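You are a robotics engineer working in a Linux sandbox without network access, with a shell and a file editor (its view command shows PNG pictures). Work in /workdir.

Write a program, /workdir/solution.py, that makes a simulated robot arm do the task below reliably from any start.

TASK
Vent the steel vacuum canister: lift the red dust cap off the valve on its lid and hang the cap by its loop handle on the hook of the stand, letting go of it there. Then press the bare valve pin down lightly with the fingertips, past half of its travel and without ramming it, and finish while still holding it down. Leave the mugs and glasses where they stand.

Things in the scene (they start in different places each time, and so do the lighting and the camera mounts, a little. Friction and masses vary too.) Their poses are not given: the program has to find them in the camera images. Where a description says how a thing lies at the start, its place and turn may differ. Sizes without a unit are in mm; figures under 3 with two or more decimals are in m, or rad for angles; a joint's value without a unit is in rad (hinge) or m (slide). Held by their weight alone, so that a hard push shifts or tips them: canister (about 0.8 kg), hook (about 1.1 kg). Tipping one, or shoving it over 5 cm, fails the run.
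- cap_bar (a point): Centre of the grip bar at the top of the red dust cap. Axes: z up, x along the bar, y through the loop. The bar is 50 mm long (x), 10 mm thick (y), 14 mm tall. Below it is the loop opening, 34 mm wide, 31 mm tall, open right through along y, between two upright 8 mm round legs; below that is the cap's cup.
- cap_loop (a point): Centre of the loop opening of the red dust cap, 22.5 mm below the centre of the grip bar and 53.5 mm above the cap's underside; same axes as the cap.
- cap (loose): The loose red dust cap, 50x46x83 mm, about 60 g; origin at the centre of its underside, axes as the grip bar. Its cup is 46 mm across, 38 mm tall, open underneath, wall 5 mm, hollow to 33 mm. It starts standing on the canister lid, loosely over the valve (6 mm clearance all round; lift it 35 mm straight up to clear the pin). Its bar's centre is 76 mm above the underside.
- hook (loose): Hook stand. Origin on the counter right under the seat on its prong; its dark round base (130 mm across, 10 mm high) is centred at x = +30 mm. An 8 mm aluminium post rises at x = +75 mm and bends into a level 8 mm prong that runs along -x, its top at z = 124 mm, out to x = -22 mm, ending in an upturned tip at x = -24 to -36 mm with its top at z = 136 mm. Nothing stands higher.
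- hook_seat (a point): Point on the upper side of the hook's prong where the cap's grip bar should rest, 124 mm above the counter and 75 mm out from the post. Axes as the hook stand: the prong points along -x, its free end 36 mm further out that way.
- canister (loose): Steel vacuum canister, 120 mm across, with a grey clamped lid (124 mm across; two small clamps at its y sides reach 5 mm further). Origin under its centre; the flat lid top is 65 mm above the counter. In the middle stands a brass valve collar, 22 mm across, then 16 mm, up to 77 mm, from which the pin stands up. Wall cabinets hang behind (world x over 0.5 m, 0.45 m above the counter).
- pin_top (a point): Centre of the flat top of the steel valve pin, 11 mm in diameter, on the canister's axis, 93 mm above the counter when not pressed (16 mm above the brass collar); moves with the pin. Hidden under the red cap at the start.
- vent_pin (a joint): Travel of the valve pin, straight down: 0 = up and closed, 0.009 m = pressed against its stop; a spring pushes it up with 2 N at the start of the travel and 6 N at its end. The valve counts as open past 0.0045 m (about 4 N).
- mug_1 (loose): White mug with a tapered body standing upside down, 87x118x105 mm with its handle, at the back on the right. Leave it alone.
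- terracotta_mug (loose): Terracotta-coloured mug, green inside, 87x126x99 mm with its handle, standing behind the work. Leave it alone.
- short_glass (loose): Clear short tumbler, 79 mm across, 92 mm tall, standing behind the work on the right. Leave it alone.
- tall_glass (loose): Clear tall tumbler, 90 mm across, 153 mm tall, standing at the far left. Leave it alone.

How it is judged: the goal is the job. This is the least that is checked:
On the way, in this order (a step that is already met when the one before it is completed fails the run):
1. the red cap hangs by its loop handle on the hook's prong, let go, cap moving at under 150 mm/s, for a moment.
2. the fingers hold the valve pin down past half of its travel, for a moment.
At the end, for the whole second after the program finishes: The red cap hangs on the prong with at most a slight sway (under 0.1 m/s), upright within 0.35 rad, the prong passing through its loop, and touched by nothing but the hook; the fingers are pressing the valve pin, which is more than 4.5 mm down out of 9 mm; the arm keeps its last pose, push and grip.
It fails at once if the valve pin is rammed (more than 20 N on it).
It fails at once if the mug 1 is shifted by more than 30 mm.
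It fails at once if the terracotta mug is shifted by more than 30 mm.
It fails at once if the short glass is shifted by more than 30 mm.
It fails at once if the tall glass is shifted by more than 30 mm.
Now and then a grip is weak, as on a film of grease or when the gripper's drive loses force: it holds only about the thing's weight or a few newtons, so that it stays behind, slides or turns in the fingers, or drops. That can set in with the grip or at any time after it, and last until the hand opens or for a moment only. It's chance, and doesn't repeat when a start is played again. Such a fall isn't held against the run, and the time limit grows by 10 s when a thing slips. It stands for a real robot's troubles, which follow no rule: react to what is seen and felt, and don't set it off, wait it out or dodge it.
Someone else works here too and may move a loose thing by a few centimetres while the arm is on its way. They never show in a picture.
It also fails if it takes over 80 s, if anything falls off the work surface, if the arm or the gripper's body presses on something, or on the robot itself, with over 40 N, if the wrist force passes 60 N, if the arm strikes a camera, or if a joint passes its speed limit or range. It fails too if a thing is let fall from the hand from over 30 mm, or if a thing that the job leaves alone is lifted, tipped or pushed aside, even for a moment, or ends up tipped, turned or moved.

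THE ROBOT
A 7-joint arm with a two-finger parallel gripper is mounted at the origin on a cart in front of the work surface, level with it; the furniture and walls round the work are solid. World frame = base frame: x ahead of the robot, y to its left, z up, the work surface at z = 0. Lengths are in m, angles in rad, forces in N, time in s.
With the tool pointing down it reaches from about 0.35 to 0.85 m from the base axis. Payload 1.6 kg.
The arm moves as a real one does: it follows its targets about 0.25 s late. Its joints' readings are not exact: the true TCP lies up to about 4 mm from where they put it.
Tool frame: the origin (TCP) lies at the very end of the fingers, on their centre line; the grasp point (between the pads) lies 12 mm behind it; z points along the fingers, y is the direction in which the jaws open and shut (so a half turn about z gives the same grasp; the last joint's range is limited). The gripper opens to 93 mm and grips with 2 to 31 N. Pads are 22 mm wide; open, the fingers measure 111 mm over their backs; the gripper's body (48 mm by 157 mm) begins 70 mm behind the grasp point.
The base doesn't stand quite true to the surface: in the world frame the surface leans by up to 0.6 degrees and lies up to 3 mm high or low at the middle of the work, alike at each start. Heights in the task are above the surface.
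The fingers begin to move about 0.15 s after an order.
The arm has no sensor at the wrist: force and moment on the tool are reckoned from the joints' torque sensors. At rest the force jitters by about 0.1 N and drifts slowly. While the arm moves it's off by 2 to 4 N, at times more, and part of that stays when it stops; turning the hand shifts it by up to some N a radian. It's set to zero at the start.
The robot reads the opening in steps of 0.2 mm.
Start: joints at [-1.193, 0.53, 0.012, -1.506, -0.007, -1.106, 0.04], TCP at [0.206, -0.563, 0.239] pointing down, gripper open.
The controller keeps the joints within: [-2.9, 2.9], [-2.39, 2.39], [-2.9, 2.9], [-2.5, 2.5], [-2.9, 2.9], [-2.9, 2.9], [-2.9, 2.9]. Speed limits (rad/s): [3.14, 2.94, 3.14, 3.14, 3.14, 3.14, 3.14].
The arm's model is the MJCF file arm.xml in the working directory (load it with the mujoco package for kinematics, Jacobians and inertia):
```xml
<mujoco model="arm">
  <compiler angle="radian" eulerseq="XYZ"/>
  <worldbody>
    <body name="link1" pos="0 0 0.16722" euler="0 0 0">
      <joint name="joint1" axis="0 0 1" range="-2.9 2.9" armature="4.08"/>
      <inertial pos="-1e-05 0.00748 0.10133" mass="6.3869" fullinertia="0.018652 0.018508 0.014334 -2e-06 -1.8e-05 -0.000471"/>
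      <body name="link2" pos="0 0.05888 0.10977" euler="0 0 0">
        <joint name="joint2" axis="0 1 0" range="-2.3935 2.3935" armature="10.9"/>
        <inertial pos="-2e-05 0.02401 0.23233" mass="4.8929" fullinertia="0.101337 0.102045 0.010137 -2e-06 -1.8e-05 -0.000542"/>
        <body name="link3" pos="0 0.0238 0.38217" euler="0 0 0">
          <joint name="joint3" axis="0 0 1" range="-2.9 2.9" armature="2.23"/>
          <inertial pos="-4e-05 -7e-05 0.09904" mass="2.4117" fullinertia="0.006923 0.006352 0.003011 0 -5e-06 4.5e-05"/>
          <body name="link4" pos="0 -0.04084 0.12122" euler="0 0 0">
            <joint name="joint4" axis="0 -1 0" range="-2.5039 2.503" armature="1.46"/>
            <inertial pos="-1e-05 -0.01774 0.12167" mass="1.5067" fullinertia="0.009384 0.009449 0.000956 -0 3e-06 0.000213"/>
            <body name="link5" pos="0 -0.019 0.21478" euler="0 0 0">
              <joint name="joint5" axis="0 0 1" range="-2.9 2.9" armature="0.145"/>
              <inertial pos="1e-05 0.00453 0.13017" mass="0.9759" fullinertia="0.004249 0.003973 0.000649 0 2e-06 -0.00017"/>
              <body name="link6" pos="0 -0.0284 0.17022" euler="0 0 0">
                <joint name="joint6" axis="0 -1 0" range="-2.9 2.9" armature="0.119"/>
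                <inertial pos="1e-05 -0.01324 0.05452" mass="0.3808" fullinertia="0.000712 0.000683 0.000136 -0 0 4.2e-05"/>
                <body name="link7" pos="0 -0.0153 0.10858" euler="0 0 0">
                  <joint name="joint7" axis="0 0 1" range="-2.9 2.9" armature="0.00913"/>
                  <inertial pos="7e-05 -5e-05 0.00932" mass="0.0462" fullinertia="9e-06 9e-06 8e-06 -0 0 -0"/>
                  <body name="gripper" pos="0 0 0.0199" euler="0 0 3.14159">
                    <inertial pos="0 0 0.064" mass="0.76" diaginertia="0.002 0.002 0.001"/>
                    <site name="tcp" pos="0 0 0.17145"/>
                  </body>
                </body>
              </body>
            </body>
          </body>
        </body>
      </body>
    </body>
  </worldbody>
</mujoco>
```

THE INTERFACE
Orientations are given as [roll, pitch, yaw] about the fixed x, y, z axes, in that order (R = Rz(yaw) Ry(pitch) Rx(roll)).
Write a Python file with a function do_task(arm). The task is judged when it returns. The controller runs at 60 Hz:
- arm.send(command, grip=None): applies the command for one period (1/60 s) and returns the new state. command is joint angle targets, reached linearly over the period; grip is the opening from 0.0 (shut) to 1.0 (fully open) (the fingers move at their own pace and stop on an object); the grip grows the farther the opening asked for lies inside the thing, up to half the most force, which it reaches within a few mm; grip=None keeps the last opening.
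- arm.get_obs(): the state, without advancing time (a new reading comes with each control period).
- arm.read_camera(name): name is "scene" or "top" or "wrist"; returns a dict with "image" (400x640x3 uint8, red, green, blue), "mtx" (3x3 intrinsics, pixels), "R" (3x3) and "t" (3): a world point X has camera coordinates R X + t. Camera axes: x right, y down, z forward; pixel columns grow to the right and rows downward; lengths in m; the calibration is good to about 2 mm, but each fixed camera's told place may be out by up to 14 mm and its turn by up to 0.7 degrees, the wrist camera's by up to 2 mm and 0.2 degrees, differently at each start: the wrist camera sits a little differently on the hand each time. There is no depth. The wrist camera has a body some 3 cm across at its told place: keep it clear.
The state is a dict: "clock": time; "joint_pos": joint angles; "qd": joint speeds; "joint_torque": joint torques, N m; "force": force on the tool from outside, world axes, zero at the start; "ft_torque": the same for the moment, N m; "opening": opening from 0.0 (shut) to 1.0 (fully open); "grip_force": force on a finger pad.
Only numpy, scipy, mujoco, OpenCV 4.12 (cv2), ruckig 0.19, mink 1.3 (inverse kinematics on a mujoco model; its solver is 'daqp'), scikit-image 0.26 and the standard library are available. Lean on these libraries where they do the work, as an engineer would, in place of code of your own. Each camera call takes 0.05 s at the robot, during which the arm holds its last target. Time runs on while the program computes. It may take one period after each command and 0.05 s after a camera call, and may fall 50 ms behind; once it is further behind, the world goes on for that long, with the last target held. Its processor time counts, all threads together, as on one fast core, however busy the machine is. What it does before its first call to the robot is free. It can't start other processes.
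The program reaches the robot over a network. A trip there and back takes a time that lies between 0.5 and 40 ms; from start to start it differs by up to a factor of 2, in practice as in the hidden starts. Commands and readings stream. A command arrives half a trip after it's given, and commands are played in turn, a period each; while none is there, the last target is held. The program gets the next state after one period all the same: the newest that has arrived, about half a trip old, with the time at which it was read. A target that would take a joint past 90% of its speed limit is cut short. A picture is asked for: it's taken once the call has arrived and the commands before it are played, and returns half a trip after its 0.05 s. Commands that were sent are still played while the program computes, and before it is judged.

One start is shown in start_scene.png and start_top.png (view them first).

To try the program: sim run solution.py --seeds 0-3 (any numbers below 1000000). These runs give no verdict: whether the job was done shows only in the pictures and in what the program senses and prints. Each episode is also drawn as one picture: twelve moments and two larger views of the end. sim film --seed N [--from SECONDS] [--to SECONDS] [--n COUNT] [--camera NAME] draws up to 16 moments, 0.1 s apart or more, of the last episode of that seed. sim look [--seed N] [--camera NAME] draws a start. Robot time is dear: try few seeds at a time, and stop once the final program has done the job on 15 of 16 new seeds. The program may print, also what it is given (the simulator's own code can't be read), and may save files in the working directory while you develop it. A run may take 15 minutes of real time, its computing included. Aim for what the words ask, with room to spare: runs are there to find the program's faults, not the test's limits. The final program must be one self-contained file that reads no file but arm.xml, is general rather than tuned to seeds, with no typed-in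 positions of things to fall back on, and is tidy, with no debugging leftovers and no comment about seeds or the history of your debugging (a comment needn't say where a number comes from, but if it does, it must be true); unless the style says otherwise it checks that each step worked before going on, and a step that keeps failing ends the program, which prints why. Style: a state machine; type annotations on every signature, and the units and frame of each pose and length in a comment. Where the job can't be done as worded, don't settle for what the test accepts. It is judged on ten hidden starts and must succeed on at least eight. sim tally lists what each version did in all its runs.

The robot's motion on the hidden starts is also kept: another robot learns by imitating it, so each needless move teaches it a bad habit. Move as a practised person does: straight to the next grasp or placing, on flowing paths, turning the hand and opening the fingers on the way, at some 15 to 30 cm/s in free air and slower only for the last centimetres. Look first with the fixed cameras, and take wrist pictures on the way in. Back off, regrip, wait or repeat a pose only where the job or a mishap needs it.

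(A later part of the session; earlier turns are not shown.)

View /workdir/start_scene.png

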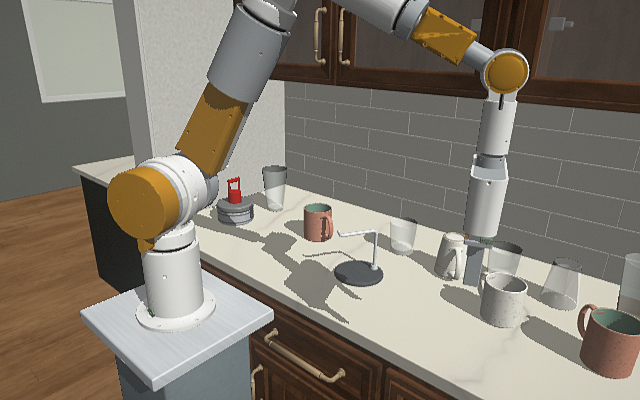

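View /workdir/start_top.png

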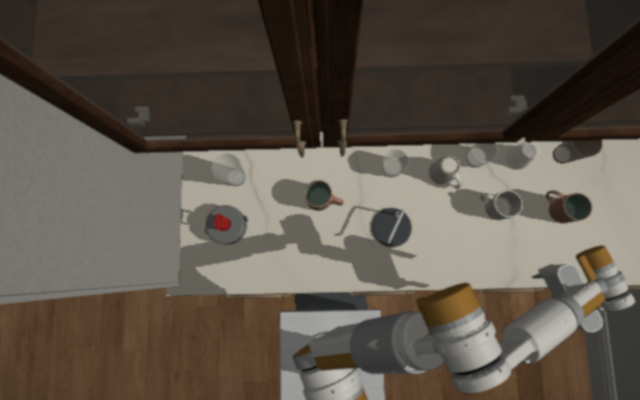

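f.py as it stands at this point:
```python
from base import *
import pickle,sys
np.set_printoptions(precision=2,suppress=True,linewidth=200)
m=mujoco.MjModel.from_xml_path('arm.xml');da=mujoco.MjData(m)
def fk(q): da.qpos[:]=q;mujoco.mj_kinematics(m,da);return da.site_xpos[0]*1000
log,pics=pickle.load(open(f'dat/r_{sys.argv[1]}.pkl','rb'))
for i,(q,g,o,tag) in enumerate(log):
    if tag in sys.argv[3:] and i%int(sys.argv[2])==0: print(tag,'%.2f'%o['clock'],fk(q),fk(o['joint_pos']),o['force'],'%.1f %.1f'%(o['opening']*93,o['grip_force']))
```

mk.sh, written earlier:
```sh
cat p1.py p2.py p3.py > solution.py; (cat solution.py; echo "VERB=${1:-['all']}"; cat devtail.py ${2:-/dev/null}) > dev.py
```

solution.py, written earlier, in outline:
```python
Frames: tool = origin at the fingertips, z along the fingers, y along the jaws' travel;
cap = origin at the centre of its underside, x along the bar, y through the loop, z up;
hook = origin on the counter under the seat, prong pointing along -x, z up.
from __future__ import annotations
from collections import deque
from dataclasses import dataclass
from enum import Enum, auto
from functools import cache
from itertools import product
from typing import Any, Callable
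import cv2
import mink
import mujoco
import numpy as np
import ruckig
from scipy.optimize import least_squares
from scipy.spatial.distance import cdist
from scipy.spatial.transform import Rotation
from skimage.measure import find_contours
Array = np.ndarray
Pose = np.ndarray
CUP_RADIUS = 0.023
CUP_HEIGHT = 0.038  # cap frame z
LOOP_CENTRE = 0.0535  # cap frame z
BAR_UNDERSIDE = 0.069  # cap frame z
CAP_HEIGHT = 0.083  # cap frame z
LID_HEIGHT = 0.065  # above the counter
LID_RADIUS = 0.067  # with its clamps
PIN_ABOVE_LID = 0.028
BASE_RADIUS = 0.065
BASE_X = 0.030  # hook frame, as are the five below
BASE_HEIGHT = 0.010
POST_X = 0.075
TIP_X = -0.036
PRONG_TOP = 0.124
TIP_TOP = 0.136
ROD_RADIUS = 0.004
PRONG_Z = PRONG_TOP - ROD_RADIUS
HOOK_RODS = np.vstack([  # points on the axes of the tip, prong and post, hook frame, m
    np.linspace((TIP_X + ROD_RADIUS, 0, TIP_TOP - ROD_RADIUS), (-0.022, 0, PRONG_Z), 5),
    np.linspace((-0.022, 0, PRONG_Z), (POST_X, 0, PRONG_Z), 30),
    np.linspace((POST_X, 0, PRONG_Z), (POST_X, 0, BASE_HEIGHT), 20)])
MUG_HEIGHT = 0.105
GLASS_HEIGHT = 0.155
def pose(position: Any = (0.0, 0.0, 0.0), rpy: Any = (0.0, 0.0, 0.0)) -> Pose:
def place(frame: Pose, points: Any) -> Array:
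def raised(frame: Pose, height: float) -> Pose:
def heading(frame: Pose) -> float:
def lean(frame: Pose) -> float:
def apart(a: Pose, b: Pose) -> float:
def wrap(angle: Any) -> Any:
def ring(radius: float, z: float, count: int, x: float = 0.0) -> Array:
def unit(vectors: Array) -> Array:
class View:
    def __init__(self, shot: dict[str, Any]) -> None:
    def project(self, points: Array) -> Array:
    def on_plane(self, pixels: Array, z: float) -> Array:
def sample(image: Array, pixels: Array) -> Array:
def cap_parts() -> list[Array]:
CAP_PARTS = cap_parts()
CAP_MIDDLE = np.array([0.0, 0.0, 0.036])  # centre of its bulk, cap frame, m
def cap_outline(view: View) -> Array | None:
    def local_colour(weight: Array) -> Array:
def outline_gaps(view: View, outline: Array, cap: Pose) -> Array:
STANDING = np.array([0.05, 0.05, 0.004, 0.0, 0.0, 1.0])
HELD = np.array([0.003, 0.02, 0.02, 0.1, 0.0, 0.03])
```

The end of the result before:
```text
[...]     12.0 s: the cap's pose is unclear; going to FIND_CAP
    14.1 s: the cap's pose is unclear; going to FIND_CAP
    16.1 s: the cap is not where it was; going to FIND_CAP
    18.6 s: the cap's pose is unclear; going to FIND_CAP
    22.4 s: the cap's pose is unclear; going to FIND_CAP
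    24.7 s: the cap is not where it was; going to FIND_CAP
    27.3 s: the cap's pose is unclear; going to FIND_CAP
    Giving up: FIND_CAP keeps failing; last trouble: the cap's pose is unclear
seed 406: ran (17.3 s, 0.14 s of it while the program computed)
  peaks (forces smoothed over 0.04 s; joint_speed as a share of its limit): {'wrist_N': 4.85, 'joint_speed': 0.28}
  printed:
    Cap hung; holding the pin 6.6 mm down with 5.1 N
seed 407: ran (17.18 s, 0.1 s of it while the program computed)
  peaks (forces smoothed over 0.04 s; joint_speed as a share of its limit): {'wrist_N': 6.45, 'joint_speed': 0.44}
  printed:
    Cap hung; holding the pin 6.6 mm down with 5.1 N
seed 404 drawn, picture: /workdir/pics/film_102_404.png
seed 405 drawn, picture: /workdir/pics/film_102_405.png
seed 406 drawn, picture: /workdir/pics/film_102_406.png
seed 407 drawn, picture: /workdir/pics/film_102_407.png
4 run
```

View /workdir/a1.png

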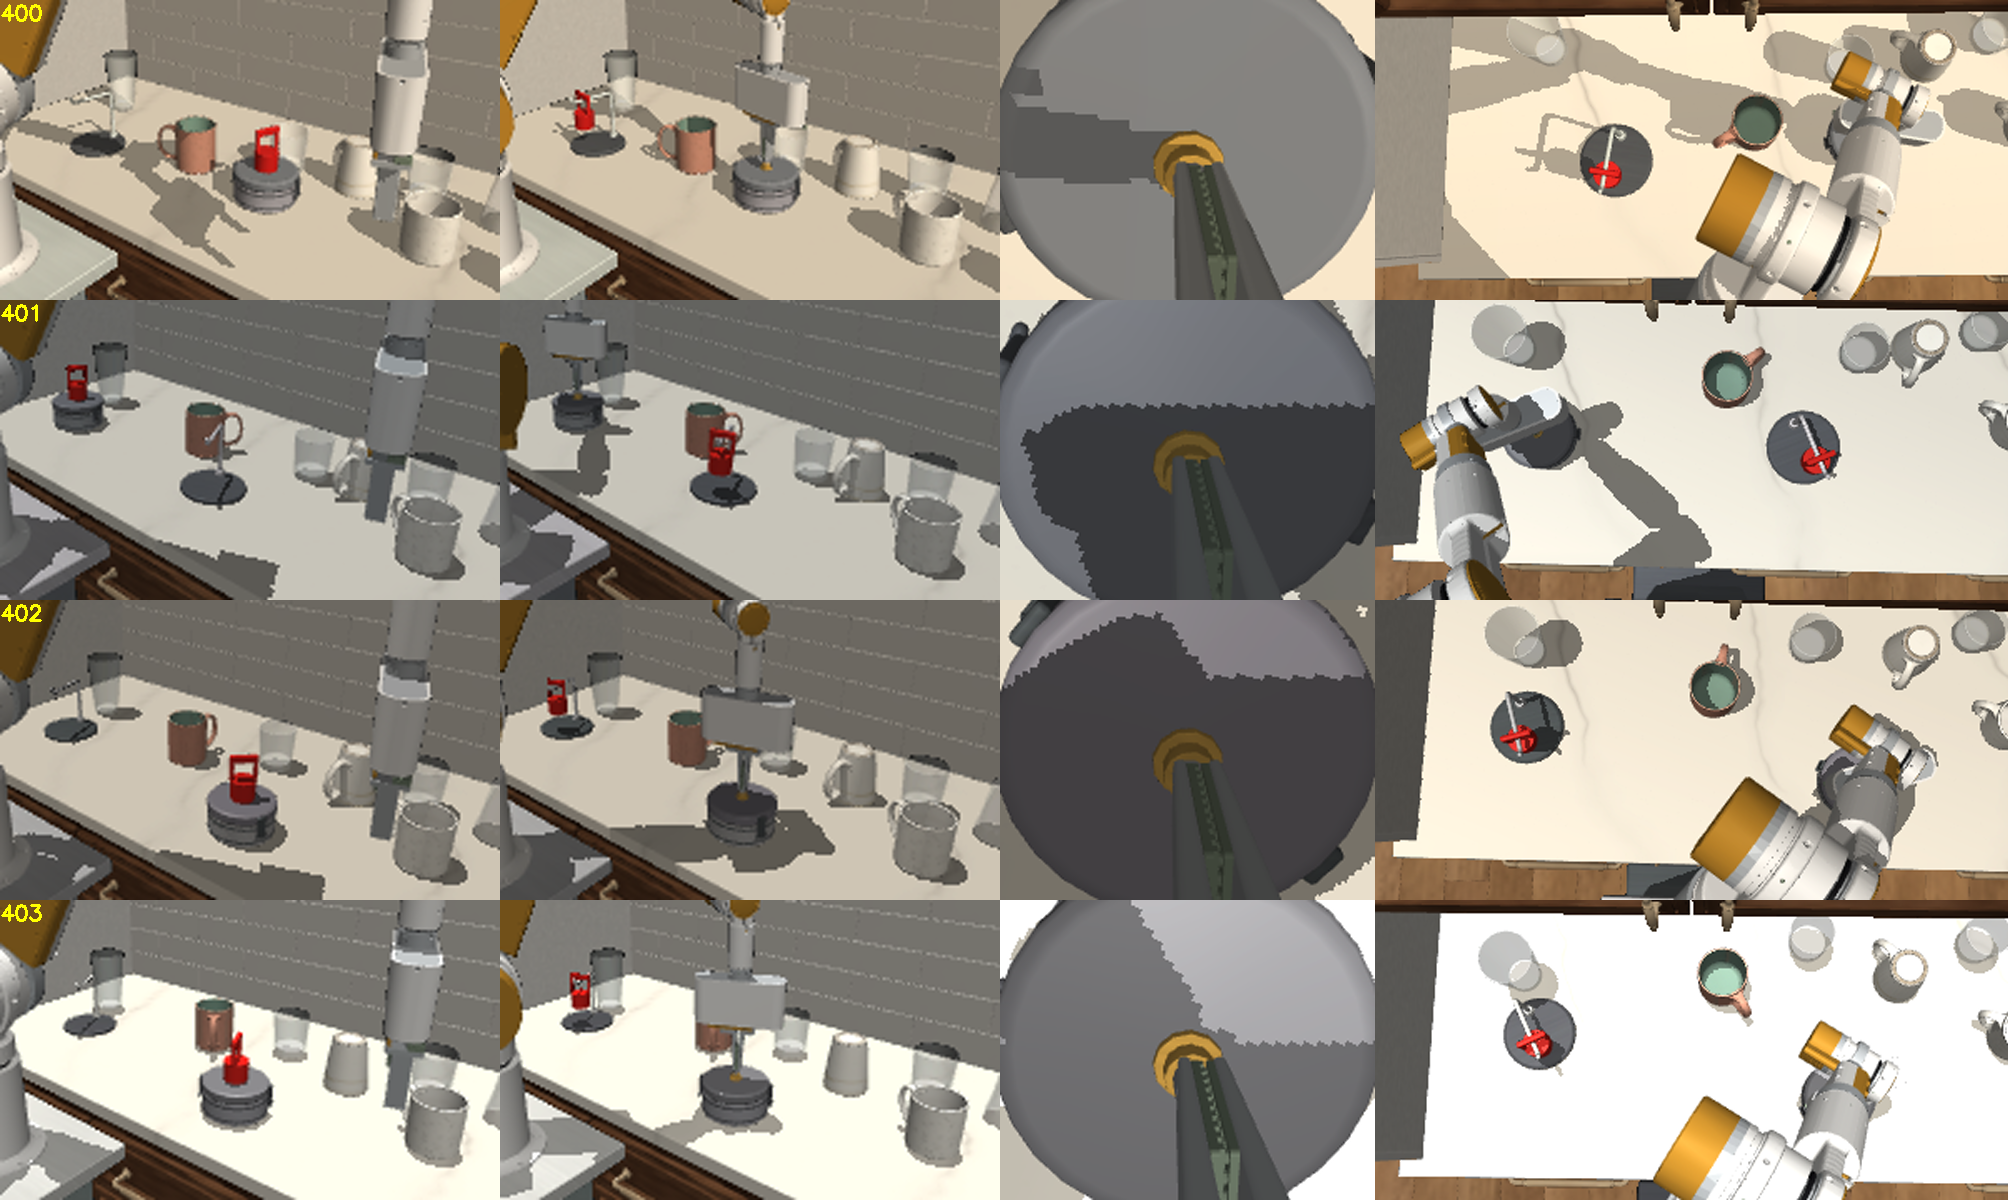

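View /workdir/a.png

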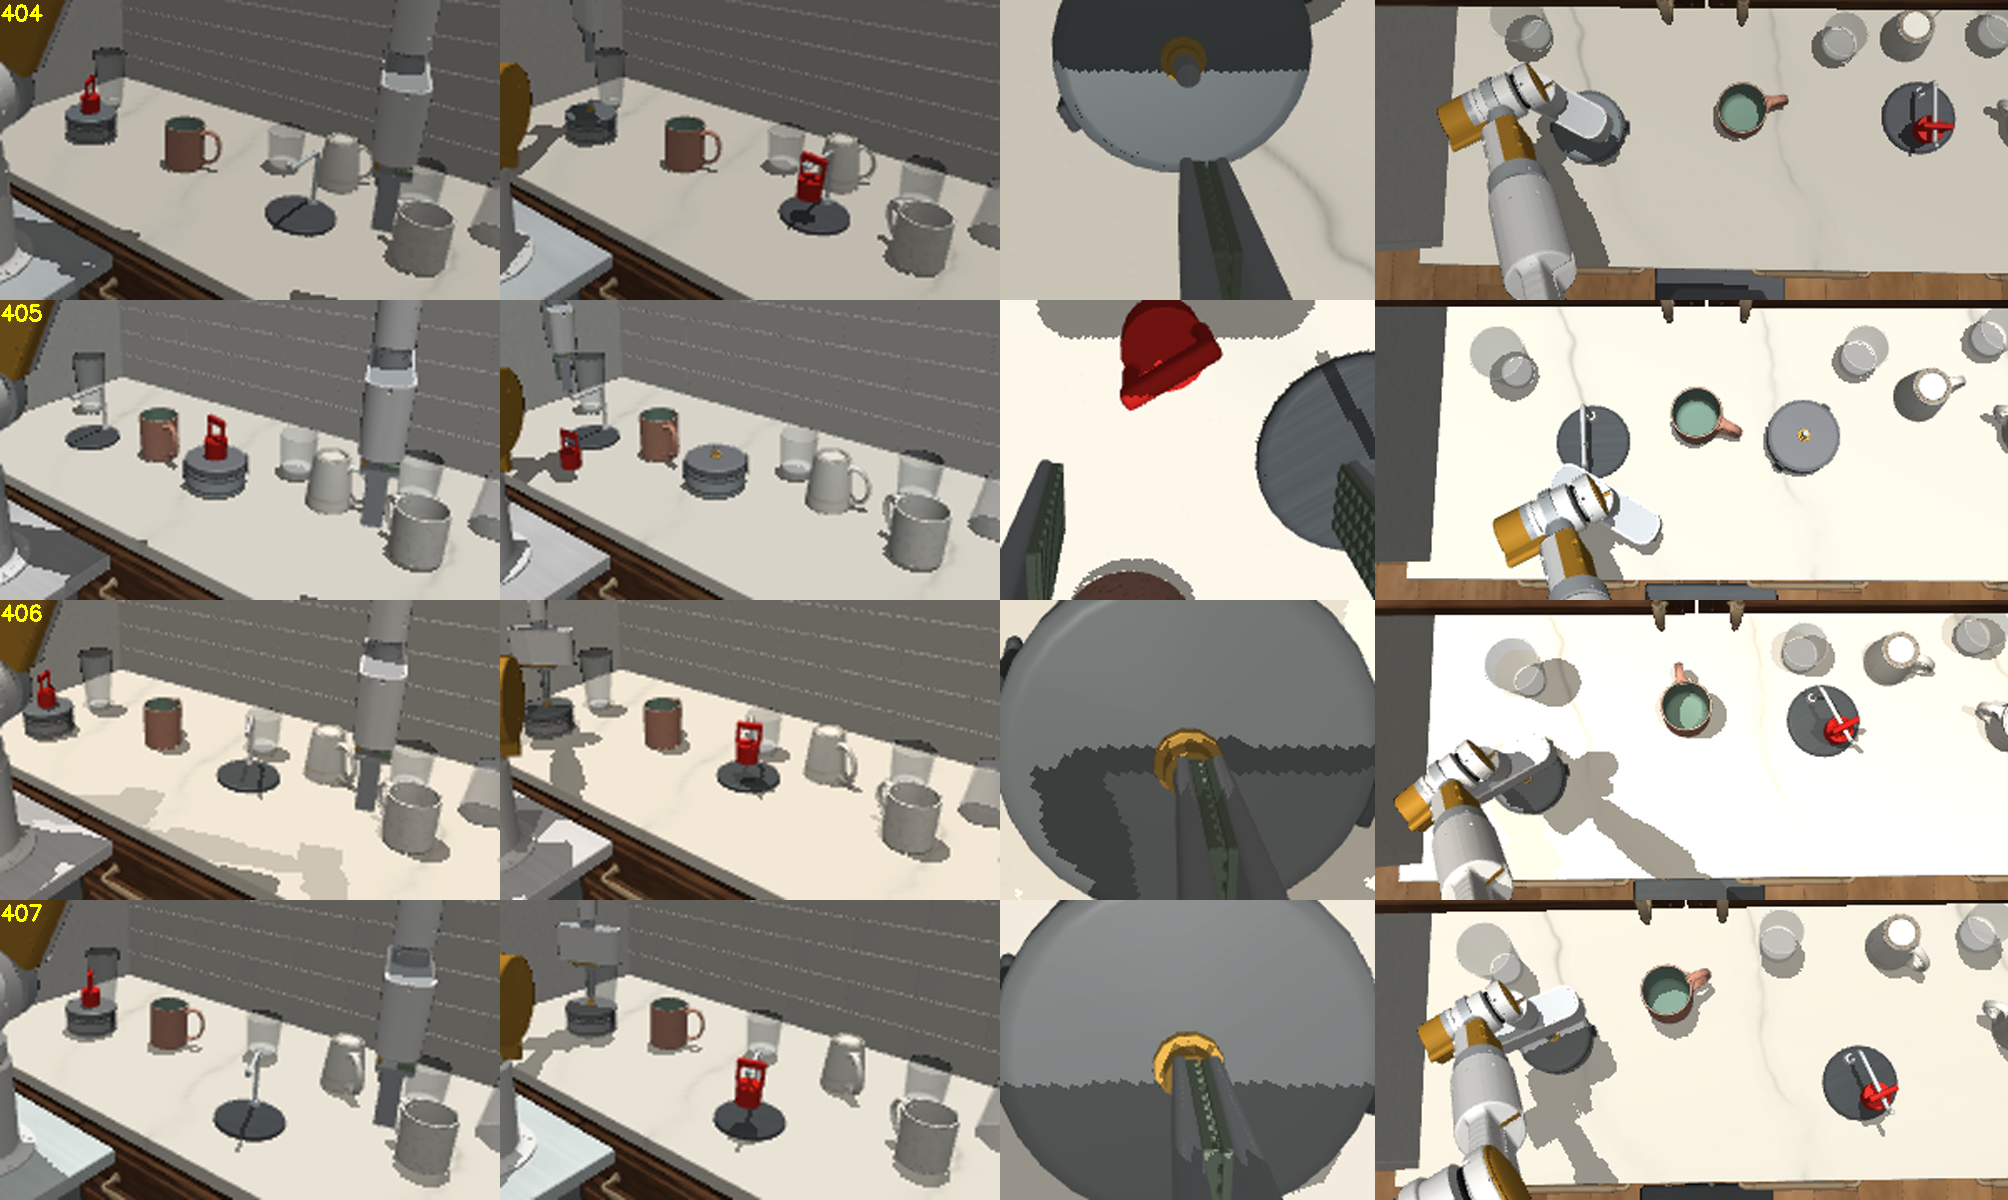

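```bash
cd /workdir && sim film --seed 405 --from 5.5 --to 12.5 --n 12 --camera wrist; sim film --seed 405 --from 5.5 --to 12.5 --n 12 --camera scene; sh mk.sh;  sim run dev.py --seeds 404-405; cat v.py t7.py
```

```text
picture: /workdir/pics/part_3_405.png
picture: /workdir/pics/part_4_405.png
seed 404: ran (27.27 s, 0.22 s of it while the program computed)
  peaks (forces smoothed over 0.04 s; joint_speed as a share of its limit): {'wrist_N': 5.97, 'joint_speed': 0.5}; upsets: ['hook was moved 27 mm at 8.1 s']
  printed:
    id f53bda
    0.18 survey end tool [ 206.1 -563.2  238.3] cap [446.8 229.2  65. ] 0.472/0.000 held [0. 0. 0.] 0.000/0.000 hook [ 425.  -330.4    0. ] -0.020/0.000 lid [446.8 229.2  65. ] pad 0.0
    4.40 reach end tool [453.1 227.7 130.1] cap [452.8 227.8  65.4] 0.471/0.000 held [0. 0. 0.] 0.000/0.000 hook [ 425.  -330.4    0. ] -0.020/0.000 lid [452.8 227.8  65.4] pad 0.0
    5.45 grip end tool [452.3 227.6 148.9] cap [452.8 227.8  65.4] 0.471/0.000 held [-0.2  2.  50.6] 1.573/3.140 hook [ 425.  -330.4    0. ] -0.020/0.000 lid [452.8 227.8  65.4] pad 15.5
    7.68 carry end tool [ 364.6 -247.7  222.3] cap [452.8 227.8  65.4] 0.471/0.000 held [-0.4  2.1 50.9] 1.570/3.139 hook [ 433.1 -340.3    2.8] -0.035/0.000 lid [452.8 227.8  65.4] pad 15.5
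    8.4 s: the hook has moved; going to THREAD
    8.40 thread end tool [ 359.  -334.4  170.6] cap [452.8 227.8  65.4] 0.471/0.000 held [-0.3  2.1 50.9] 1.570/3.138 hook [ 452.3 -359.8    3.4] -0.040/0.000 lid [452.8 227.8  65.4] pad 15.5
    10.16 thread end tool [ 453.2 -357.9  114.3] cap [452.8 227.8  65.4] 0.471/0.000 held [-0.3  2.2 51.4] 1.573/3.135 hook [ 452.6 -358.7    3.3] -0.042/0.000 lid [452.8 227.8  65.4] pad 15.5
    10.88 release end tool [ 452.3 -357.1  128.8] cap [ 452.6 -360.1   62.9] -1.610/0.003 held [-0.3  2.2 51.4] 1.573/3.135 hook [ 452.6 -358.7    3.3] -0.042/0.000 lid [452.8 227.8  65.4] pad 0.0
    14.1 s: the valve is not in sight; going to SEEK_VALVE
    14.09 seek_valve end tool [453.1 227.6 185.7] cap [ 452.6 -360.1   62.9] -1.610/0.003 held [-0.3  2.2 51.4] 1.573/3.135 hook [ 452.6 -358.7    3.3] -0.042/0.000 lid [452.8 227.8  65.4] pad 0.0
    16.2 s: the valve is not in sight; going to SEEK_VALVE
    16.19 seek_valve end tool [452.2 227.5 188.9] cap [ 452.6 -360.1   62.9] -1.610/0.003 held [-0.3  2.2 51.4] 1.573/3.135 hook [ 452.6 -358.7    3.3] -0.042/0.000 lid [452.8 227.8  65.4] pad 0.0
    18.9 s: the valve is not in sight; going to SEEK_VALVE
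    18.93 seek_valve end tool [451.8 227.9 189. ] cap [ 452.6 -360.1   62.9] -1.610/0.003 held [-0.3  2.2 51.4] 1.573/3.135 hook [ 452.6 -358.7    3.3] -0.042/0.000 lid [449.1 223.7  65.4] pad 0.0
    19.7 s: the canister has moved; going to SEEK_VALVE
    19.72 seek_valve end tool [448.9 223.5 131.5] cap [ 452.6 -360.1   62.9] -1.610/0.003 held [-0.3  2.2 51.4] 1.573/3.135 hook [ 452.6 -358.7    3.3] -0.042/0.000 lid [448.9 223.5  65.4] pad 0.0
    21.1 s: the canister has moved; going to SEEK_VALVE
    21.10 seek_valve end tool [450.6 221.1 132.5] cap [ 452.6 -360.1   62.9] -1.610/0.003 held [-0.3  2.2 51.4] 1.573/3.135 hook [ 452.6 -358.7    3.3] -0.042/0.000 lid [450.6 221.   65.4] pad 0.0
    24.9 s: the valve is not in sight; going to SEEK_VALVE
    24.88 seek_valve end tool [450.8 220.5 189.4] cap [ 452.6 -360.1   62.9] -1.610/0.003 held [-0.3  2.2 51.4] 1.573/3.135 hook [ 452.6 -358.7    3.3] -0.042/0.000 lid [450.6 221.   65.4] pad 0.0
    25.9 s: the valve is not in sight; going to SEEK_VALVE
    25.92 seek_valve end tool [450.7 221.1 185.4] cap [ 452.6 -360.1   62.9] -1.610/0.003 held [-0.3  2.2 51.4] 1.573/3.135 hook [ 452.6 -358.7    3.3] -0.042/0.000 lid [450.6 221.   65.4] pad 0.0
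    Giving up: SEEK_VALVE keeps failing; last trouble: the valve is not in sight
seed 405: ran (28.51 s, 1.39 s of it while the program computed)
  peaks (forces smoothed over 0.04 s; joint_speed as a share of its limit): {'wrist_N': 31.87, 'joint_speed': 0.5}
  printed:
    id 6508a8
    0.18 survey end tool [ 206.1 -563.2  238.3] cap [ 449.4 -176.5   65. ] 1.291/0.000 held [0. 0. 0.] 0.000/0.000 hook [413.1 186.2   0. ] 0.060/0.000 lid [ 449.4 -176.5   65. ] pad 0.0
    3.16 reach end tool [ 453.5 -150.3  132.3] cap [ 452.  -154.6   65.4] 1.286/0.000 held [0. 0. 0.] 0.000/0.000 hook [413.1 186.2   0. ] 0.060/0.000 lid [ 452.  -154.6   65.4] pad 0.0
    4.26 grip end tool [ 451.3 -154.6  147. ] cap [ 452.  -154.6   65.4] 1.286/0.000 held [-0.5  1.4 48.9] -1.566/3.138 hook [413.1 186.2   0. ] 0.060/0.000 lid [ 452.  -154.6   65.4] pad 15.5
    5.8 s: the cap slips; going to CHECK_GRIP
    5.81 carry end tool [360.5 119.4 221.3] cap [ 452.  -154.6   65.4] 1.286/0.000 held [-0.6  1.4 48.7] -1.566/3.136 hook [415.2 215.8  -7.1] 0.040/0.000 lid [ 452.  -154.6   65.4] pad 15.5
    6.4 s: the grip is weak; going to SET_DOWN
    6.37 check_grip end tool [344.7 174.2 218.9] cap [ 452.  -154.6   65.4] 1.286/0.000 held [-0.6  1.4 48.7] -1.566/3.136 hook [415.2 215.8  -7.1] 0.040/0.000 lid [ 452.  -154.6   65.4] pad 15.5
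    9.57 set_down end tool [320.3 141.4  47.1] cap [320.1 139.9   0.6] 1.609/0.001 held [-0.6  1.4 48.7] -1.566/3.136 hook [415.2 215.8  -7.1] 0.040/0.000 lid [ 452.  -154.6   65.4] pad 0.0
    11.7 s: the cap's pose is unclear; going to FIND_CAP
    11.73 find_cap end tool [320.4 141.5 184. ] cap [320.1 139.9   0.6] 1.609/0.001 held [-0.6  1.4 48.7] -1.566/3.136 hook [415.9 208.8  -0.5] 0.040/0.000 lid [ 452.  -154.6   65.4] pad 0.0
    13.8 s: the cap's pose is unclear; going to FIND_CAP
    13.79 find_cap end tool [320.4 141.5 190.1] cap [320.1 139.9   0.6] 1.609/0.001 held [-0.6  1.4 48.7] -1.566/3.136 hook [415.6 208.8  -0.2] 0.046/0.000 lid [ 452.  -154.6   65.4] pad 0.0
    14.14 find_cap end tool [320.3 141.4 190.2] cap [320.9 140.5  -1.1] 1.604/0.011 held [-0.6  1.4 48.7] -1.566/3.136 hook [417.9 209.   -1.5] 0.055/0.000 lid [ 452.  -154.6   65.4] pad 0.0
    15.8 s: the cap is not where it was; going to FIND_CAP
    15.82 reach end tool [322.7 140.6 183.2] cap [320.9 140.5  -1.1] 1.604/0.011 held [-0.6  1.4 48.7] -1.566/3.136 hook [417.9 209.   -1.5] 0.055/0.000 lid [ 452.  -154.6   65.4] pad 0.0
    18.4 s: the cap's pose is unclear; going to FIND_CAP
    18.42 find_cap end tool [322.7 140.7 189.1] cap [320.9 140.5  -1.1] 1.604/0.011 held [-0.6  1.4 48.7] -1.566/3.136 hook [415.9 208.8  -0.1] 0.045/0.000 lid [ 452.  -154.6   65.4] pad 0.0
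    22.2 s: the cap's pose is unclear; going to FIND_CAP
    22.16 find_cap end tool [323.1 140.9 190.2] cap [320.9 140.5  -1.1] 1.604/0.011 held [-0.6  1.4 48.7] -1.566/3.136 hook [418.7 211.3  -1.7] 0.053/0.000 lid [ 452.  -154.6   65.4] pad 0.0
    22.49 find_cap end tool [323.2 141.  190.1] cap [318.2 143.3  -0.8] 1.612/0.010 held [-0.6  1.4 48.7] -1.566/3.136 hook [415.2 211.3  -0.1] 0.034/0.000 lid [ 452.  -154.6   65.4] pad 0.0
    24.5 s: the cap is not where it was; going to FIND_CAP
    24.50 reach end tool [320.  143.3 183.5] cap [318.2 143.3  -0.8] 1.612/0.010 held [-0.6  1.4 48.7] -1.566/3.136 hook [415.2 211.3  -0.1] 0.034/0.000 lid [ 452.  -154.6   65.4] pad 0.0
    27.2 s: the cap's pose is unclear; going to FIND_CAP
    27.19 find_cap end tool [319.9 143.4 189.3] cap [318.2 143.3  -0.8] 1.612/0.010 held [-0.6  1.4 48.7] -1.566/3.136 hook [415.7 208.7   0.1] 0.045/0.000 lid [ 452.  -154.6   65.4] pad 0.0
    Giving up: FIND_CAP keeps failing; last trouble: the cap's pose is unclear
seed 404 drawn, picture: /workdir/pics/film_104_404.png
seed 405 drawn, picture: /workdir/pics/film_104_405.png
2 run
import pickle,sys,cv2,numpy as np
log,pics=pickle.load(open(f'dat/r_{sys.argv[1]}.pkl','rb'))
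ims=[]
for n,c,o,tag,k in pics:
    if n!='wrist':continue
    im=c['image'][...,::-1].copy();cv2.putText(im,f"{tag} {o['clock']:.1f}",(5,20),0,.7,(0,255,0),2);ims.append(cv2.resize(im,(480,300),interpolation=cv2.INTER_AREA))
while len(ims)%4: ims.append(ims[0]*0)
cv2.imwrite(sys.argv[2],np.vstack([np.hstack(ims[i:i+4]) for i in range(0,len(ims),4)]))
from solution import *
import pickle,sys
np.set_printoptions(precision=1,suppress=True,linewidth=200)
ims=[]
for a in sys.argv[1:]:
    nm,ks=a.split(':');log,pics=pickle.load(open(f'dat/r_{nm}.pkl','rb'))
    for k in map(int,ks.split(',')):
        n,sh,o,tag,_=pics[k];v=View(sh);p=cap_outline(v)
        if p is None: print(a,k,None);ims.append(cv2.resize(sh['image'][...,::-1],(480,420)));continue
        T,e=see_standing_cap(v,p,.062);print(nm,k,tag,T[:3,3]*1000,e)
        u0=np.clip((p.mean(0)-[80,70]).astype(int),0,[480,260]);im=sh['image'][u0[1]:u0[1]+140,u0[0]:u0[0]+160,::-1];im=cv2.resize(im,None,fx=3,fy=3,interpolation=cv2.INTER_NEAREST)
        for part in CAP_PARTS: cv2.polylines(im,[cv2.convexHull(((v.project(place(T,part))-u0+.5)*3).astype(np.int32))],True,(0,255,0))
        for q in p: cv2.circle(im,tuple(((q-u0+.5)*3).astype(int)),1,(255,255,0),-1)
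        ims.append(im);print(sh['image'][int(p.mean(0)[1]),int(p.mean(0)[0])],sh['image'][int(p[:,1].min()+4),int(p[p[:,1].argmin(),0])])
while len(ims)%4: ims.append(ims[0]*0)
cv2.imwrite('a.png',np.vstack([np.hstack(ims[i:i+4]) for i in range(0,len(ims),4)]))
```

```bash
cd /workdir && python v.py 6508a8 b0.png; python t7.py 6508a8:3,5,7,8,9,11,12,13,14,15,17,19; python f.py 6508a8 4 set_down | tail -22
```

View /workdir/a.png

```text
6508a8 3 reach [ 454.1 -148.5   63. ] 0.4217736285111548
[49 19 18] [35 17 17]
6508a8 5 reach [ 452.  -154.6   65.4] 0.3232141737912714
[53 23 22] [36 18 17]
6508a8 7 carry [334.2  32.8  65. ] 16.173828341036067
[60 25 23] [48 31 28]
6508a8 8 carry [313.1  92.8  63. ] 16.1849639147392
[58 24 23] [47 31 29]
6508a8 9 check_grip [305.2 150.1  78.4] 14.578278461356543
[56 24 22] [45 30 28]
6508a8 11 set_down [331.8 149.2  49.8] 1.9539671125392017
[50 22 20] [42 29 27]
6508a8 12 set_down [331.6 146.7  18.2] 1.3310519795847706
[51 22 21] [44 30 28]
6508a8 13 set_down [363.5 163.5  59.9] 2.1479401062007275
[51 21 20] [43 30 28]
6508a8 14 find_cap [318.2 139.7  -2.8] 1.150007168290809
[58 35 33] [41 28 26]
6508a8 15 find_cap [340.2 151.7  56.9] 1.8188104682902035
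[60 36 34] [114  37  35]
6508a8 17 find_cap [315.6 138.8 -12.8] 1.2490400313085748
[58 34 32] [114  37  35]
6508a8 19 find_cap [321.3 140.8  -0.2] 0.655753395148115
[77 50 47] [51 33 31]
set_down 7.93 [320.24 141.42  97.81] [320.4  141.3  127.56] [-0.86 -5.19 -2.25] 49.3 15.5
set_down 8.00 [320.24 141.42  89.81] [320.39 141.3  119.57] [ 0.27 -4.15 -0.91] 49.3 15.5
set_down 8.07 [320.24 141.42  81.81] [320.37 141.29 111.57] [ 0.66 -3.78 -2.29] 49.3 15.5
set_down 8.13 [320.24 141.42  73.94] [320.37 141.28 103.57] [ 0.34 -3.41 -3.14] 49.3 15.5
set_down 8.20 [320.24 141.42  67.44] [320.36 141.28  95.58] [-0.35 -2.58 -2.95] 49.3 15.5
set_down 8.27 [320.24 141.42  63.93] [320.33 141.27  87.61] [-0.22 -2.82 -2.98] 49.3 15.5
set_down 8.33 [320.24 141.42  63.  ] [320.14 141.16  79.93] [ 0.69 -3.67 -4.  ] 49.3 15.5
set_down 8.40 [320.24 141.42  62.97] [319.74 140.95  73.22] [ 0.42 -4.14 -4.49] 49.3 15.5
set_down 8.47 [320.24 141.42  62.97] [319.37 140.77  68.36] [-0.19 -4.02 -4.82] 49.3 15.5
set_down 8.60 [320.24 141.42  62.94] [319.85 141.16  64.55] [ 0.3  -4.85 -3.36] 49.3 15.5
set_down 8.67 [320.24 141.42  61.98] [320.31 141.43  64.26] [ 0.13 -4.66 -3.53] 49.3 15.5
set_down 8.73 [320.24 141.42  59.57] [320.62 141.57  64.16] [ 0.01 -4.74 -3.73] 49.3 15.5
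set_down 8.80 [320.24 141.42  56.91] [320.82 141.67  63.83] [-0.13 -4.84 -3.54] 49.3 15.5
set_down 8.87 [320.24 141.42  54.24] [320.94 141.74  62.86] [ 0.   -4.72 -3.36] 49.3 15.5
set_down 8.93 [320.24 141.42  51.57] [320.86 141.7   61.07] [-0.05 -4.5  -3.66] 49.3 15.5
set_down 9.00 [320.24 141.42  48.94] [320.64 141.6   58.69] [ 0.01 -3.98 -3.32] 49.3 15.5
set_down 9.07 [320.24 141.42  47.23] [320.4  141.48  56.03] [ 0.35 -3.79 -2.64] 49.3 15.5
set_down 9.13 [320.24 141.42  46.97] [320.23 141.39  53.34] [ 0.67 -3.4  -2.47] 49.3 15.5
set_down 9.20 [320.24 141.42  46.97] [320.05 141.3   50.86] [-0.16 -3.93 -3.03] 49.3 15.5
set_down 9.33 [320.24 141.42  46.97] [320.52 141.43  48.83] [-3.1  -4.39 28.59] 49.3 15.5
set_down 9.40 [320.24 141.42  46.97] [320.58 141.42  48.73] [-3.74 -5.22 28.55] 49.3 15.5
set_down 9.47 [320.24 141.42  46.97] [320.94 141.67  48.33] [-0.17 -3.58 -2.45] 52.8 0.0
```

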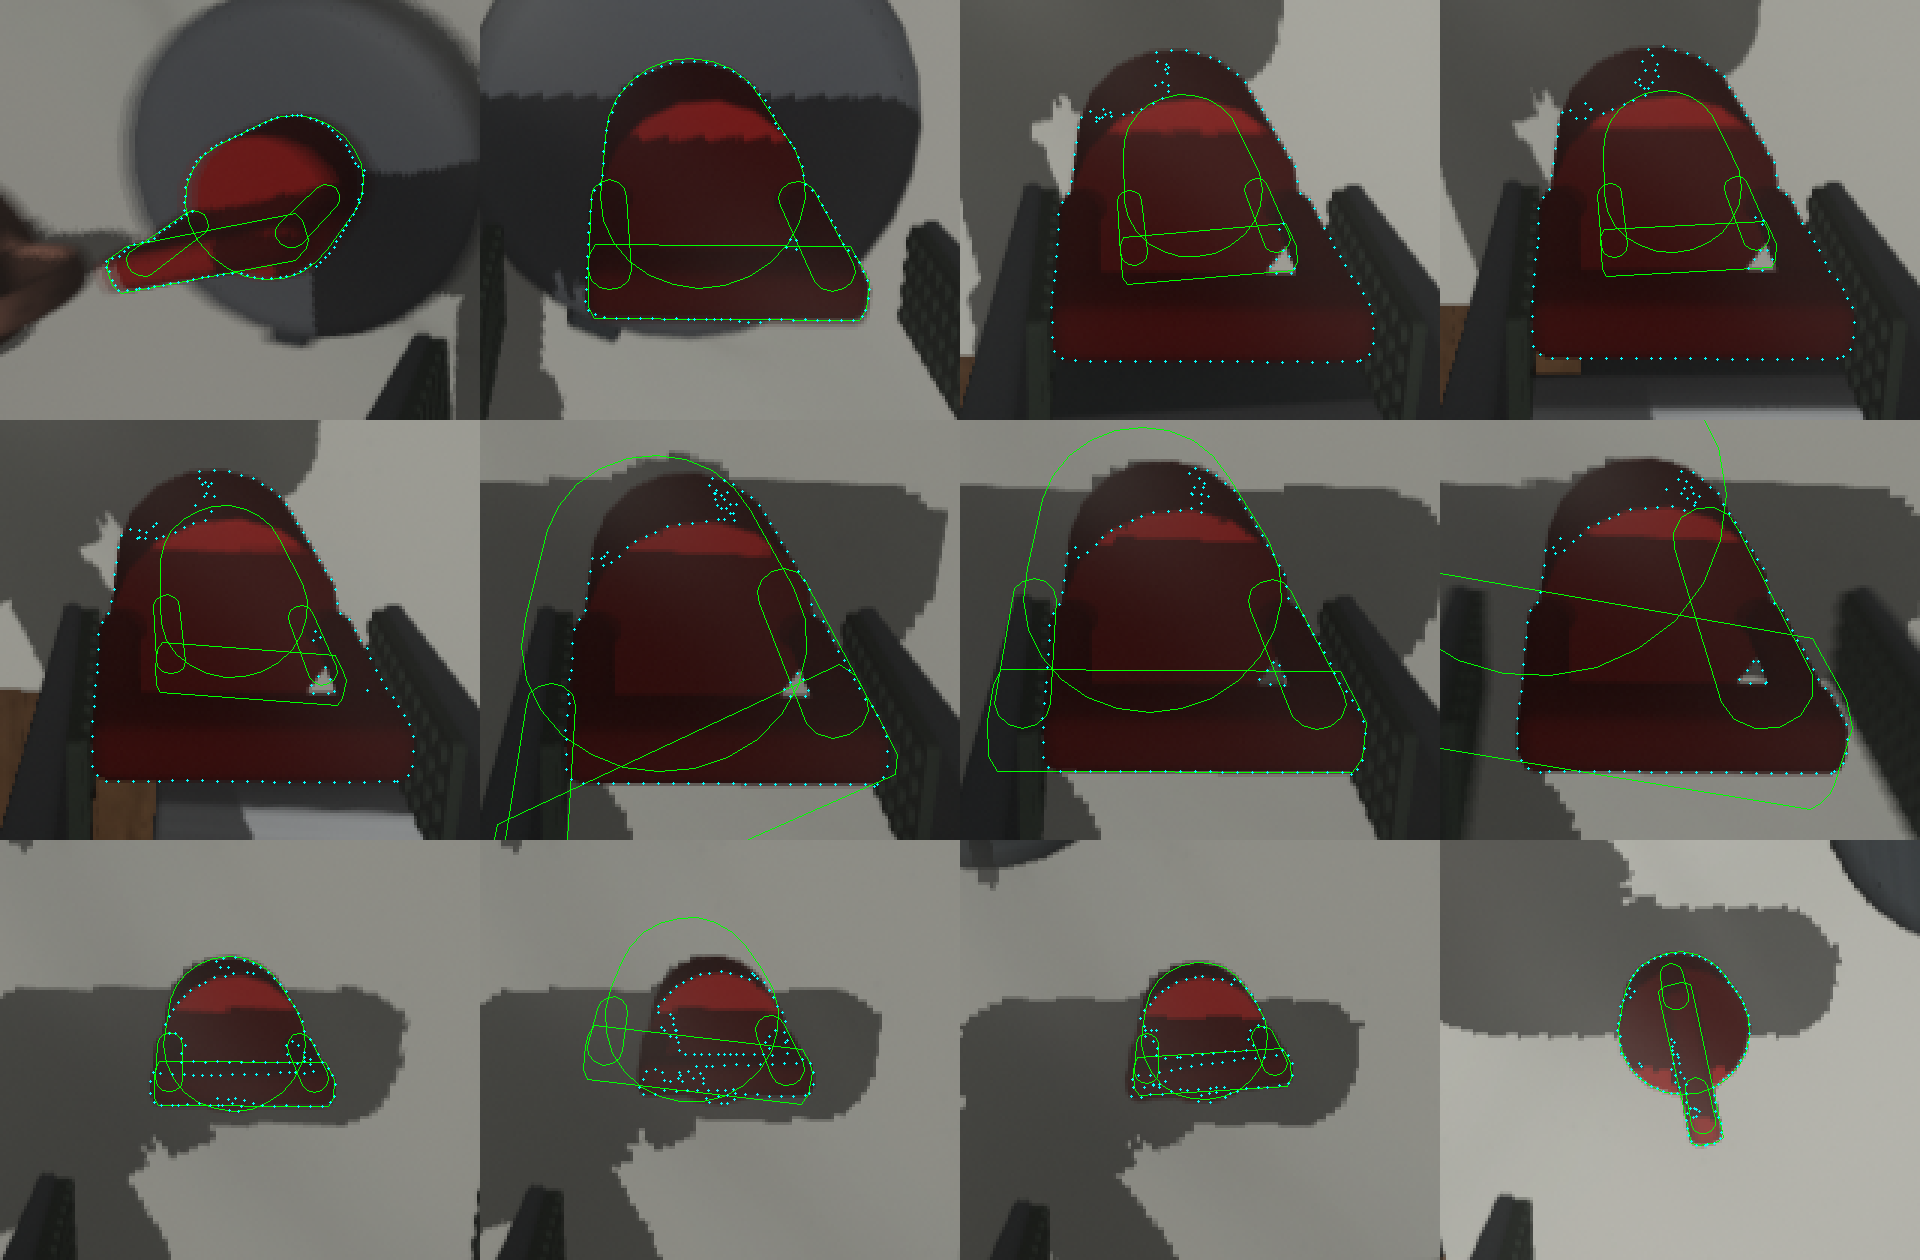

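```bash
cd /workdir && ls dat/r_* | wc -l; cat > t15.py <<'E'
from solution import *
import pickle,glob
np.set_printoptions(precision=1,suppress=True,linewidth=200)
ims=[]
for nm,lid in (('f53bda',(.4528,.2278,.0654)),):
  log,pics=pickle.load(open(f'dat/r_{nm}.pkl','rb'))
  for n,sh,o,tag,_ in pics:
    if tag!='seek_valve':continue
    v=View(sh);p=v.project(np.array(lid)).astype(int)
    if not(40<p[0]<600 and 40<p[1]<360):continue
    im=sh['image'][p[1]-40:p[1]+40,p[0]-40:p[0]+40]
    y=(im[...,0].astype(int)-im[...,2]);k=np.argsort(-y.ravel())
    print(see_valve(v,np.array(lid)) is not None,im.reshape(-1,3)[k[[5,60,150]]].ravel(),im[5,40],im[75,40],np.percentile(v.image[::4,::4,1],.2))
    ims.append(cv2.resize(np.clip(im[...,::-1]*2.,0,255).astype(np.uint8),None,fx=3,fy=3,interpolation=0))
while len(ims)%8: ims.append(ims[0]*0)
cv2.imwrite('a.png',np.vstack([np.hstack(ims[i:i+8]) for i in range(0,len(ims),8)]))
E
python t15.py
```

View /workdir/a.png

```text
20
False [114  89  46 103  84  52  48  40  26] [76 81 83] [35 36 36] 27.0
False [44 36 22 42 34 21 42 35 22] [80 84 87] [28 30 30] 22.998001
False [44 35 22 42 35 21 42 35 22] [83 87 89] [28 29 30] 22.0
False [44 36 22 44 36 23 42 34 22] [85 90 92] [28 30 31] 22.0
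False [44 36 22 44 36 23 41 34 21] [85 90 92] [28 30 31] 22.0
False [44 35 22 44 36 23 42 35 22] [85 90 93] [29 31 31] 22.0
False [44 36 22 44 36 23 40 33 20] [85 89 91] [28 30 31] 22.0
False [129 102  55  49  40  25  46  38  24] [33 35 35] [86 92 94] 29.0
False [127  99  52  49  40  24  49  41  26] [33 35 36] [87 93 94] 29.0
False [127  99  51  49  40  25  48  39  25] [34 35 36] [86 91 93] 29.0
False [125  97  51  50  40  25  48  39  25] [34 35 35] [86 92 94] 29.0
True [128 101  52 118  92  48  83  65  36] [88 94 96] [32 33 33] 25.0
True [126  98  51 115  90  46  85  67  37] [88 94 96] [31 34 34] 25.0
False [119  93  47  95  74  39  47  38  24] [82 88 90] [30 32 32] 25.0
True [121  95  48 105  82  43  53  43  26] [85 91 92] [30 32 33] 25.0
False [97 75 40 48 39 24 46 38 24] [82 87 90] [29 31 31] 25.0
False [119  93  48  61  49  28  46  38  24] [85 90 92] [30 32 33] 25.0
False [117  91  46  85  67  38  46  37  24] [84 90 91] [31 32 33] 25.0
False [118  91  47  85  67  37  47  39  25] [85 91 93] [32 33 33] 24.0
False [56 46 29 47 39 24 47 39 25] [32 34 34] [81 86 88] 22.0
False [55 45 28 48 40 25 46 37 24] [32 34 34] [81 86 88] 23.0
False [81 68 43 47 39 24 47 39 25] [32 34 35] [81 86 88] 24.0
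False [95 85 69 47 39 24 46 38 24] [33 35 35] [81 86 88] 24.0
False [79 69 48 48 39 25 46 38 24] [32 34 34] [80 85 87] 23.0
```

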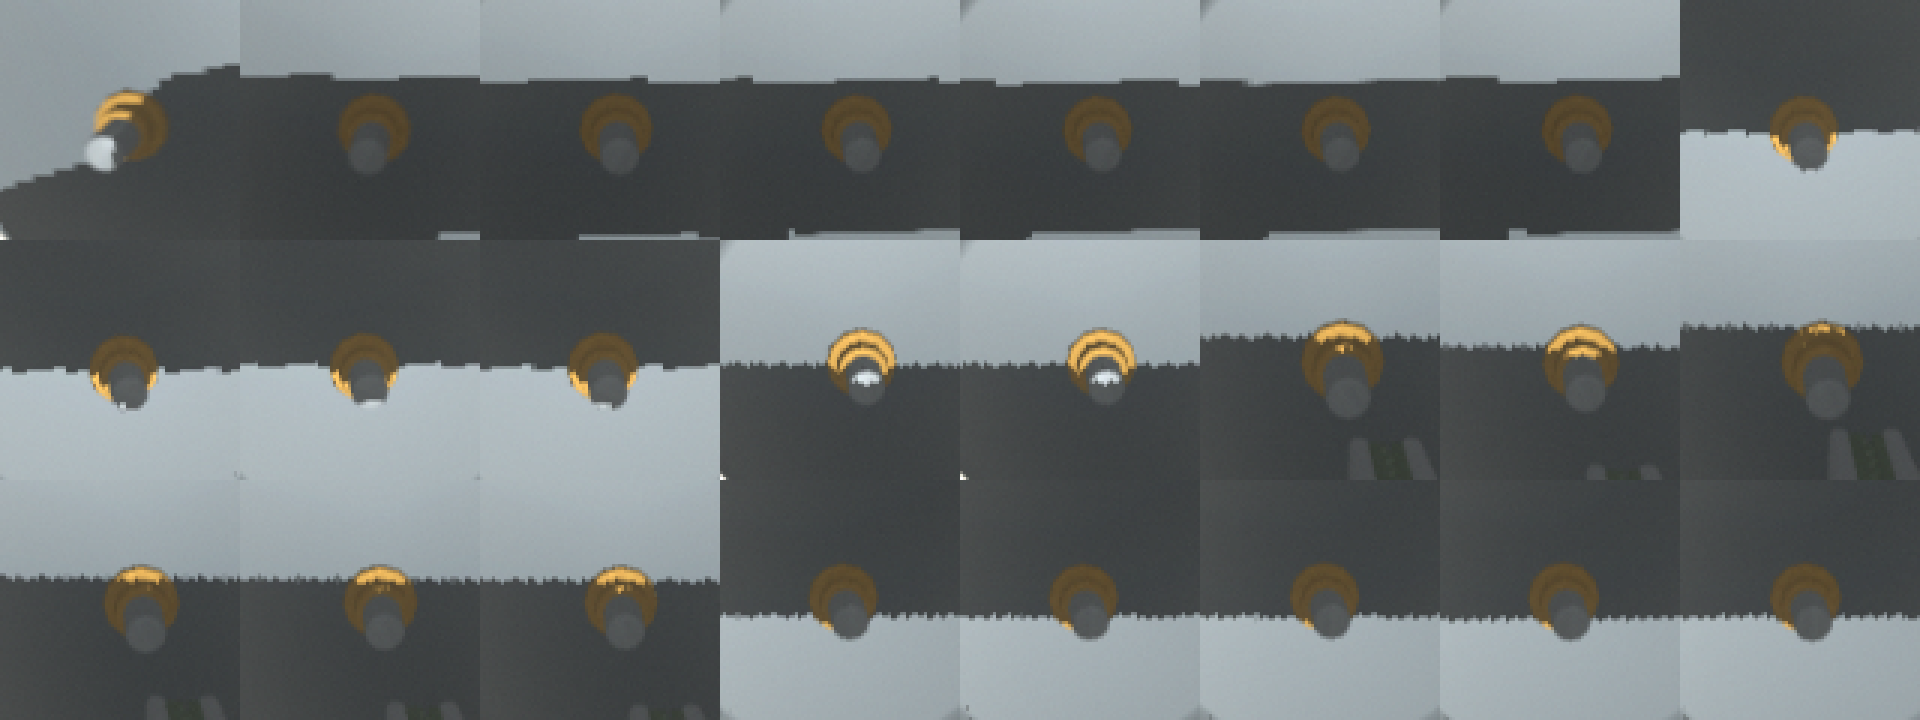

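```bash
cd /workdir && cp solution.py old.py && cat > t16.py <<'E'
from solution import *
import pickle,glob
np.set_printoptions(precision=2,suppress=True,linewidth=200)
log,pics=pickle.load(open('dat/r_8c68c3.pkl','rb'))
c=[p[1] for p in pics if p[0]=='top'][0];L=[]
for f in sorted(glob.glob('lk/*.png')):
    im=cv2.imread(f);top=View({**c,'image':im[:,:,::-1]})
    cap,_=see_standing_cap(top,cap_outline(top),LID_HEIGHT)
    v=np.median(sample(top.image,top.project(place(cap,ring(.047,0,30)))[None])[0],axis=0);L.append(v)
L=np.array(L);print('lid r',np.percentile(L[:,0],[0,10,50,90,100]))
print('r/g',np.percentile(L[:,0]/L[:,1],[0,10,50,90,100]),'b/g',np.percentile(L[:,2]/L[:,1],[0,10,50,90,100]))
for f in sorted(glob.glob('dat/r_*')):
    log,pics=pickle.load(open(f,'rb'));P=[p for p in pics if p[3]=='seek_valve']
    if not P: continue
    v=View(P[-1][1]);T=Kinematics().forward(log[-1][2]['joint_pos']);lid=np.r_[T[:2,3],.065]
    o=sample(v.image,v.project(lid+ring(.03,0,30))[None])[0];i=sample(v.image,v.project(lid+ring(.009,.004,30))[None])[0]
    y=lambda a:(a[:,0]-a[:,2])/(a[:,0]+10)
    print(f[6:12],len(pics),np.percentile(y(o),[5,50,95]),np.percentile(y(i),[40,60,90]),np.median(o,0),np.median(i,0),v.image.mean().round())
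E
python t16.py
```

```text
lid r [ 71.28  82.37 104.44 132.82 141.06]
r/g [0.94 0.96 0.99 1.01 1.04] b/g [0.93 0.95 0.99 1.02 1.04]
18b838 25 [-0.04 -0.02  0.01] [0.48 0.49 0.55] [30.16 31.4  32.11] [43.9  33.6  19.92] 92.0
35068e 29 [-0.03 -0.    0.02] [0.56 0.57 0.59] [95.   94.21 95.48] [89.75 79.61 46.94] 113.0
398153 23 [-0.05 -0.04 -0.01] [0.42 0.51 0.52] [29.49 29.71 30.92] [42.18 34.34 17.64] 118.0
3e559d 17 [-0.03 -0.02  0.01] [0.57 0.58 0.58] [61.24 61.22 63.28] [132.22 102.83  50.57] 104.0
4cccff 16 [-0.05 -0.04 -0.03] [0.51 0.56 0.59] [45.75 45.18 48.18] [68.02 60.26 36.87] 113.0
540cc1 29 [-0.08 -0.07 -0.03] [0.52 0.53 0.55] [28.83 30.97 31.  ] [42.42 32.64 18.46] 102.0
57ad95 25 [-0.12 -0.12 -0.07] [0.56 0.57 0.58] [68.97 73.52 78.48] [119.03  94.16  47.27] 92.0
63af45 29 [-0.02 -0.    0.01] [0.55 0.58 0.59] [41.29 42.05 41.6 ] [68.81 54.12 27.34] 125.0
7a0ea9 19 [-0.1  -0.09 -0.04] [0.57 0.59 0.59] [71.97 73.15 79.  ] [144.36 111.09  53.99] 110.0
8c68c3 24 [-0.05 -0.04 -0.  ] [0.58 0.61 0.61] [66.1  66.11 68.98] [134.9   96.96  47.98] 107.0
94dac3 35 [-0.04 -0.02 -0.02] [0.56 0.59 0.6 ] [70.97 71.49 72.97] [109.85 110.9   56.39] 97.0
a2c3ae 24 [-0.01  0.    0.05] [0.58 0.58 0.59] [41.1  41.49 41.26] [68.2  49.89 23.17] 110.0
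a61c55 40 [-0.08 -0.06 -0.05] [0.57 0.58 0.59] [73.59 73.91 79.  ] [106.06  87.39  52.03] 105.0
d446b5 27 [-0.03 -0.01  0.  ] [0.41 0.48 0.54] [70.28 70.49 71.27] [78.12 61.76 39.93] 105.0
f51398 26 [-0.09 -0.07 -0.05] [0.52 0.53 0.53] [43.   43.68 46.8 ] [60.5  46.33 23.83] 101.0
f53bda 38 [-0.09 -0.07 -0.04] [-0.06 -0.04  0.38] [36.81 38.04 38.49] [42.65 41.   41.43] 104.0
```

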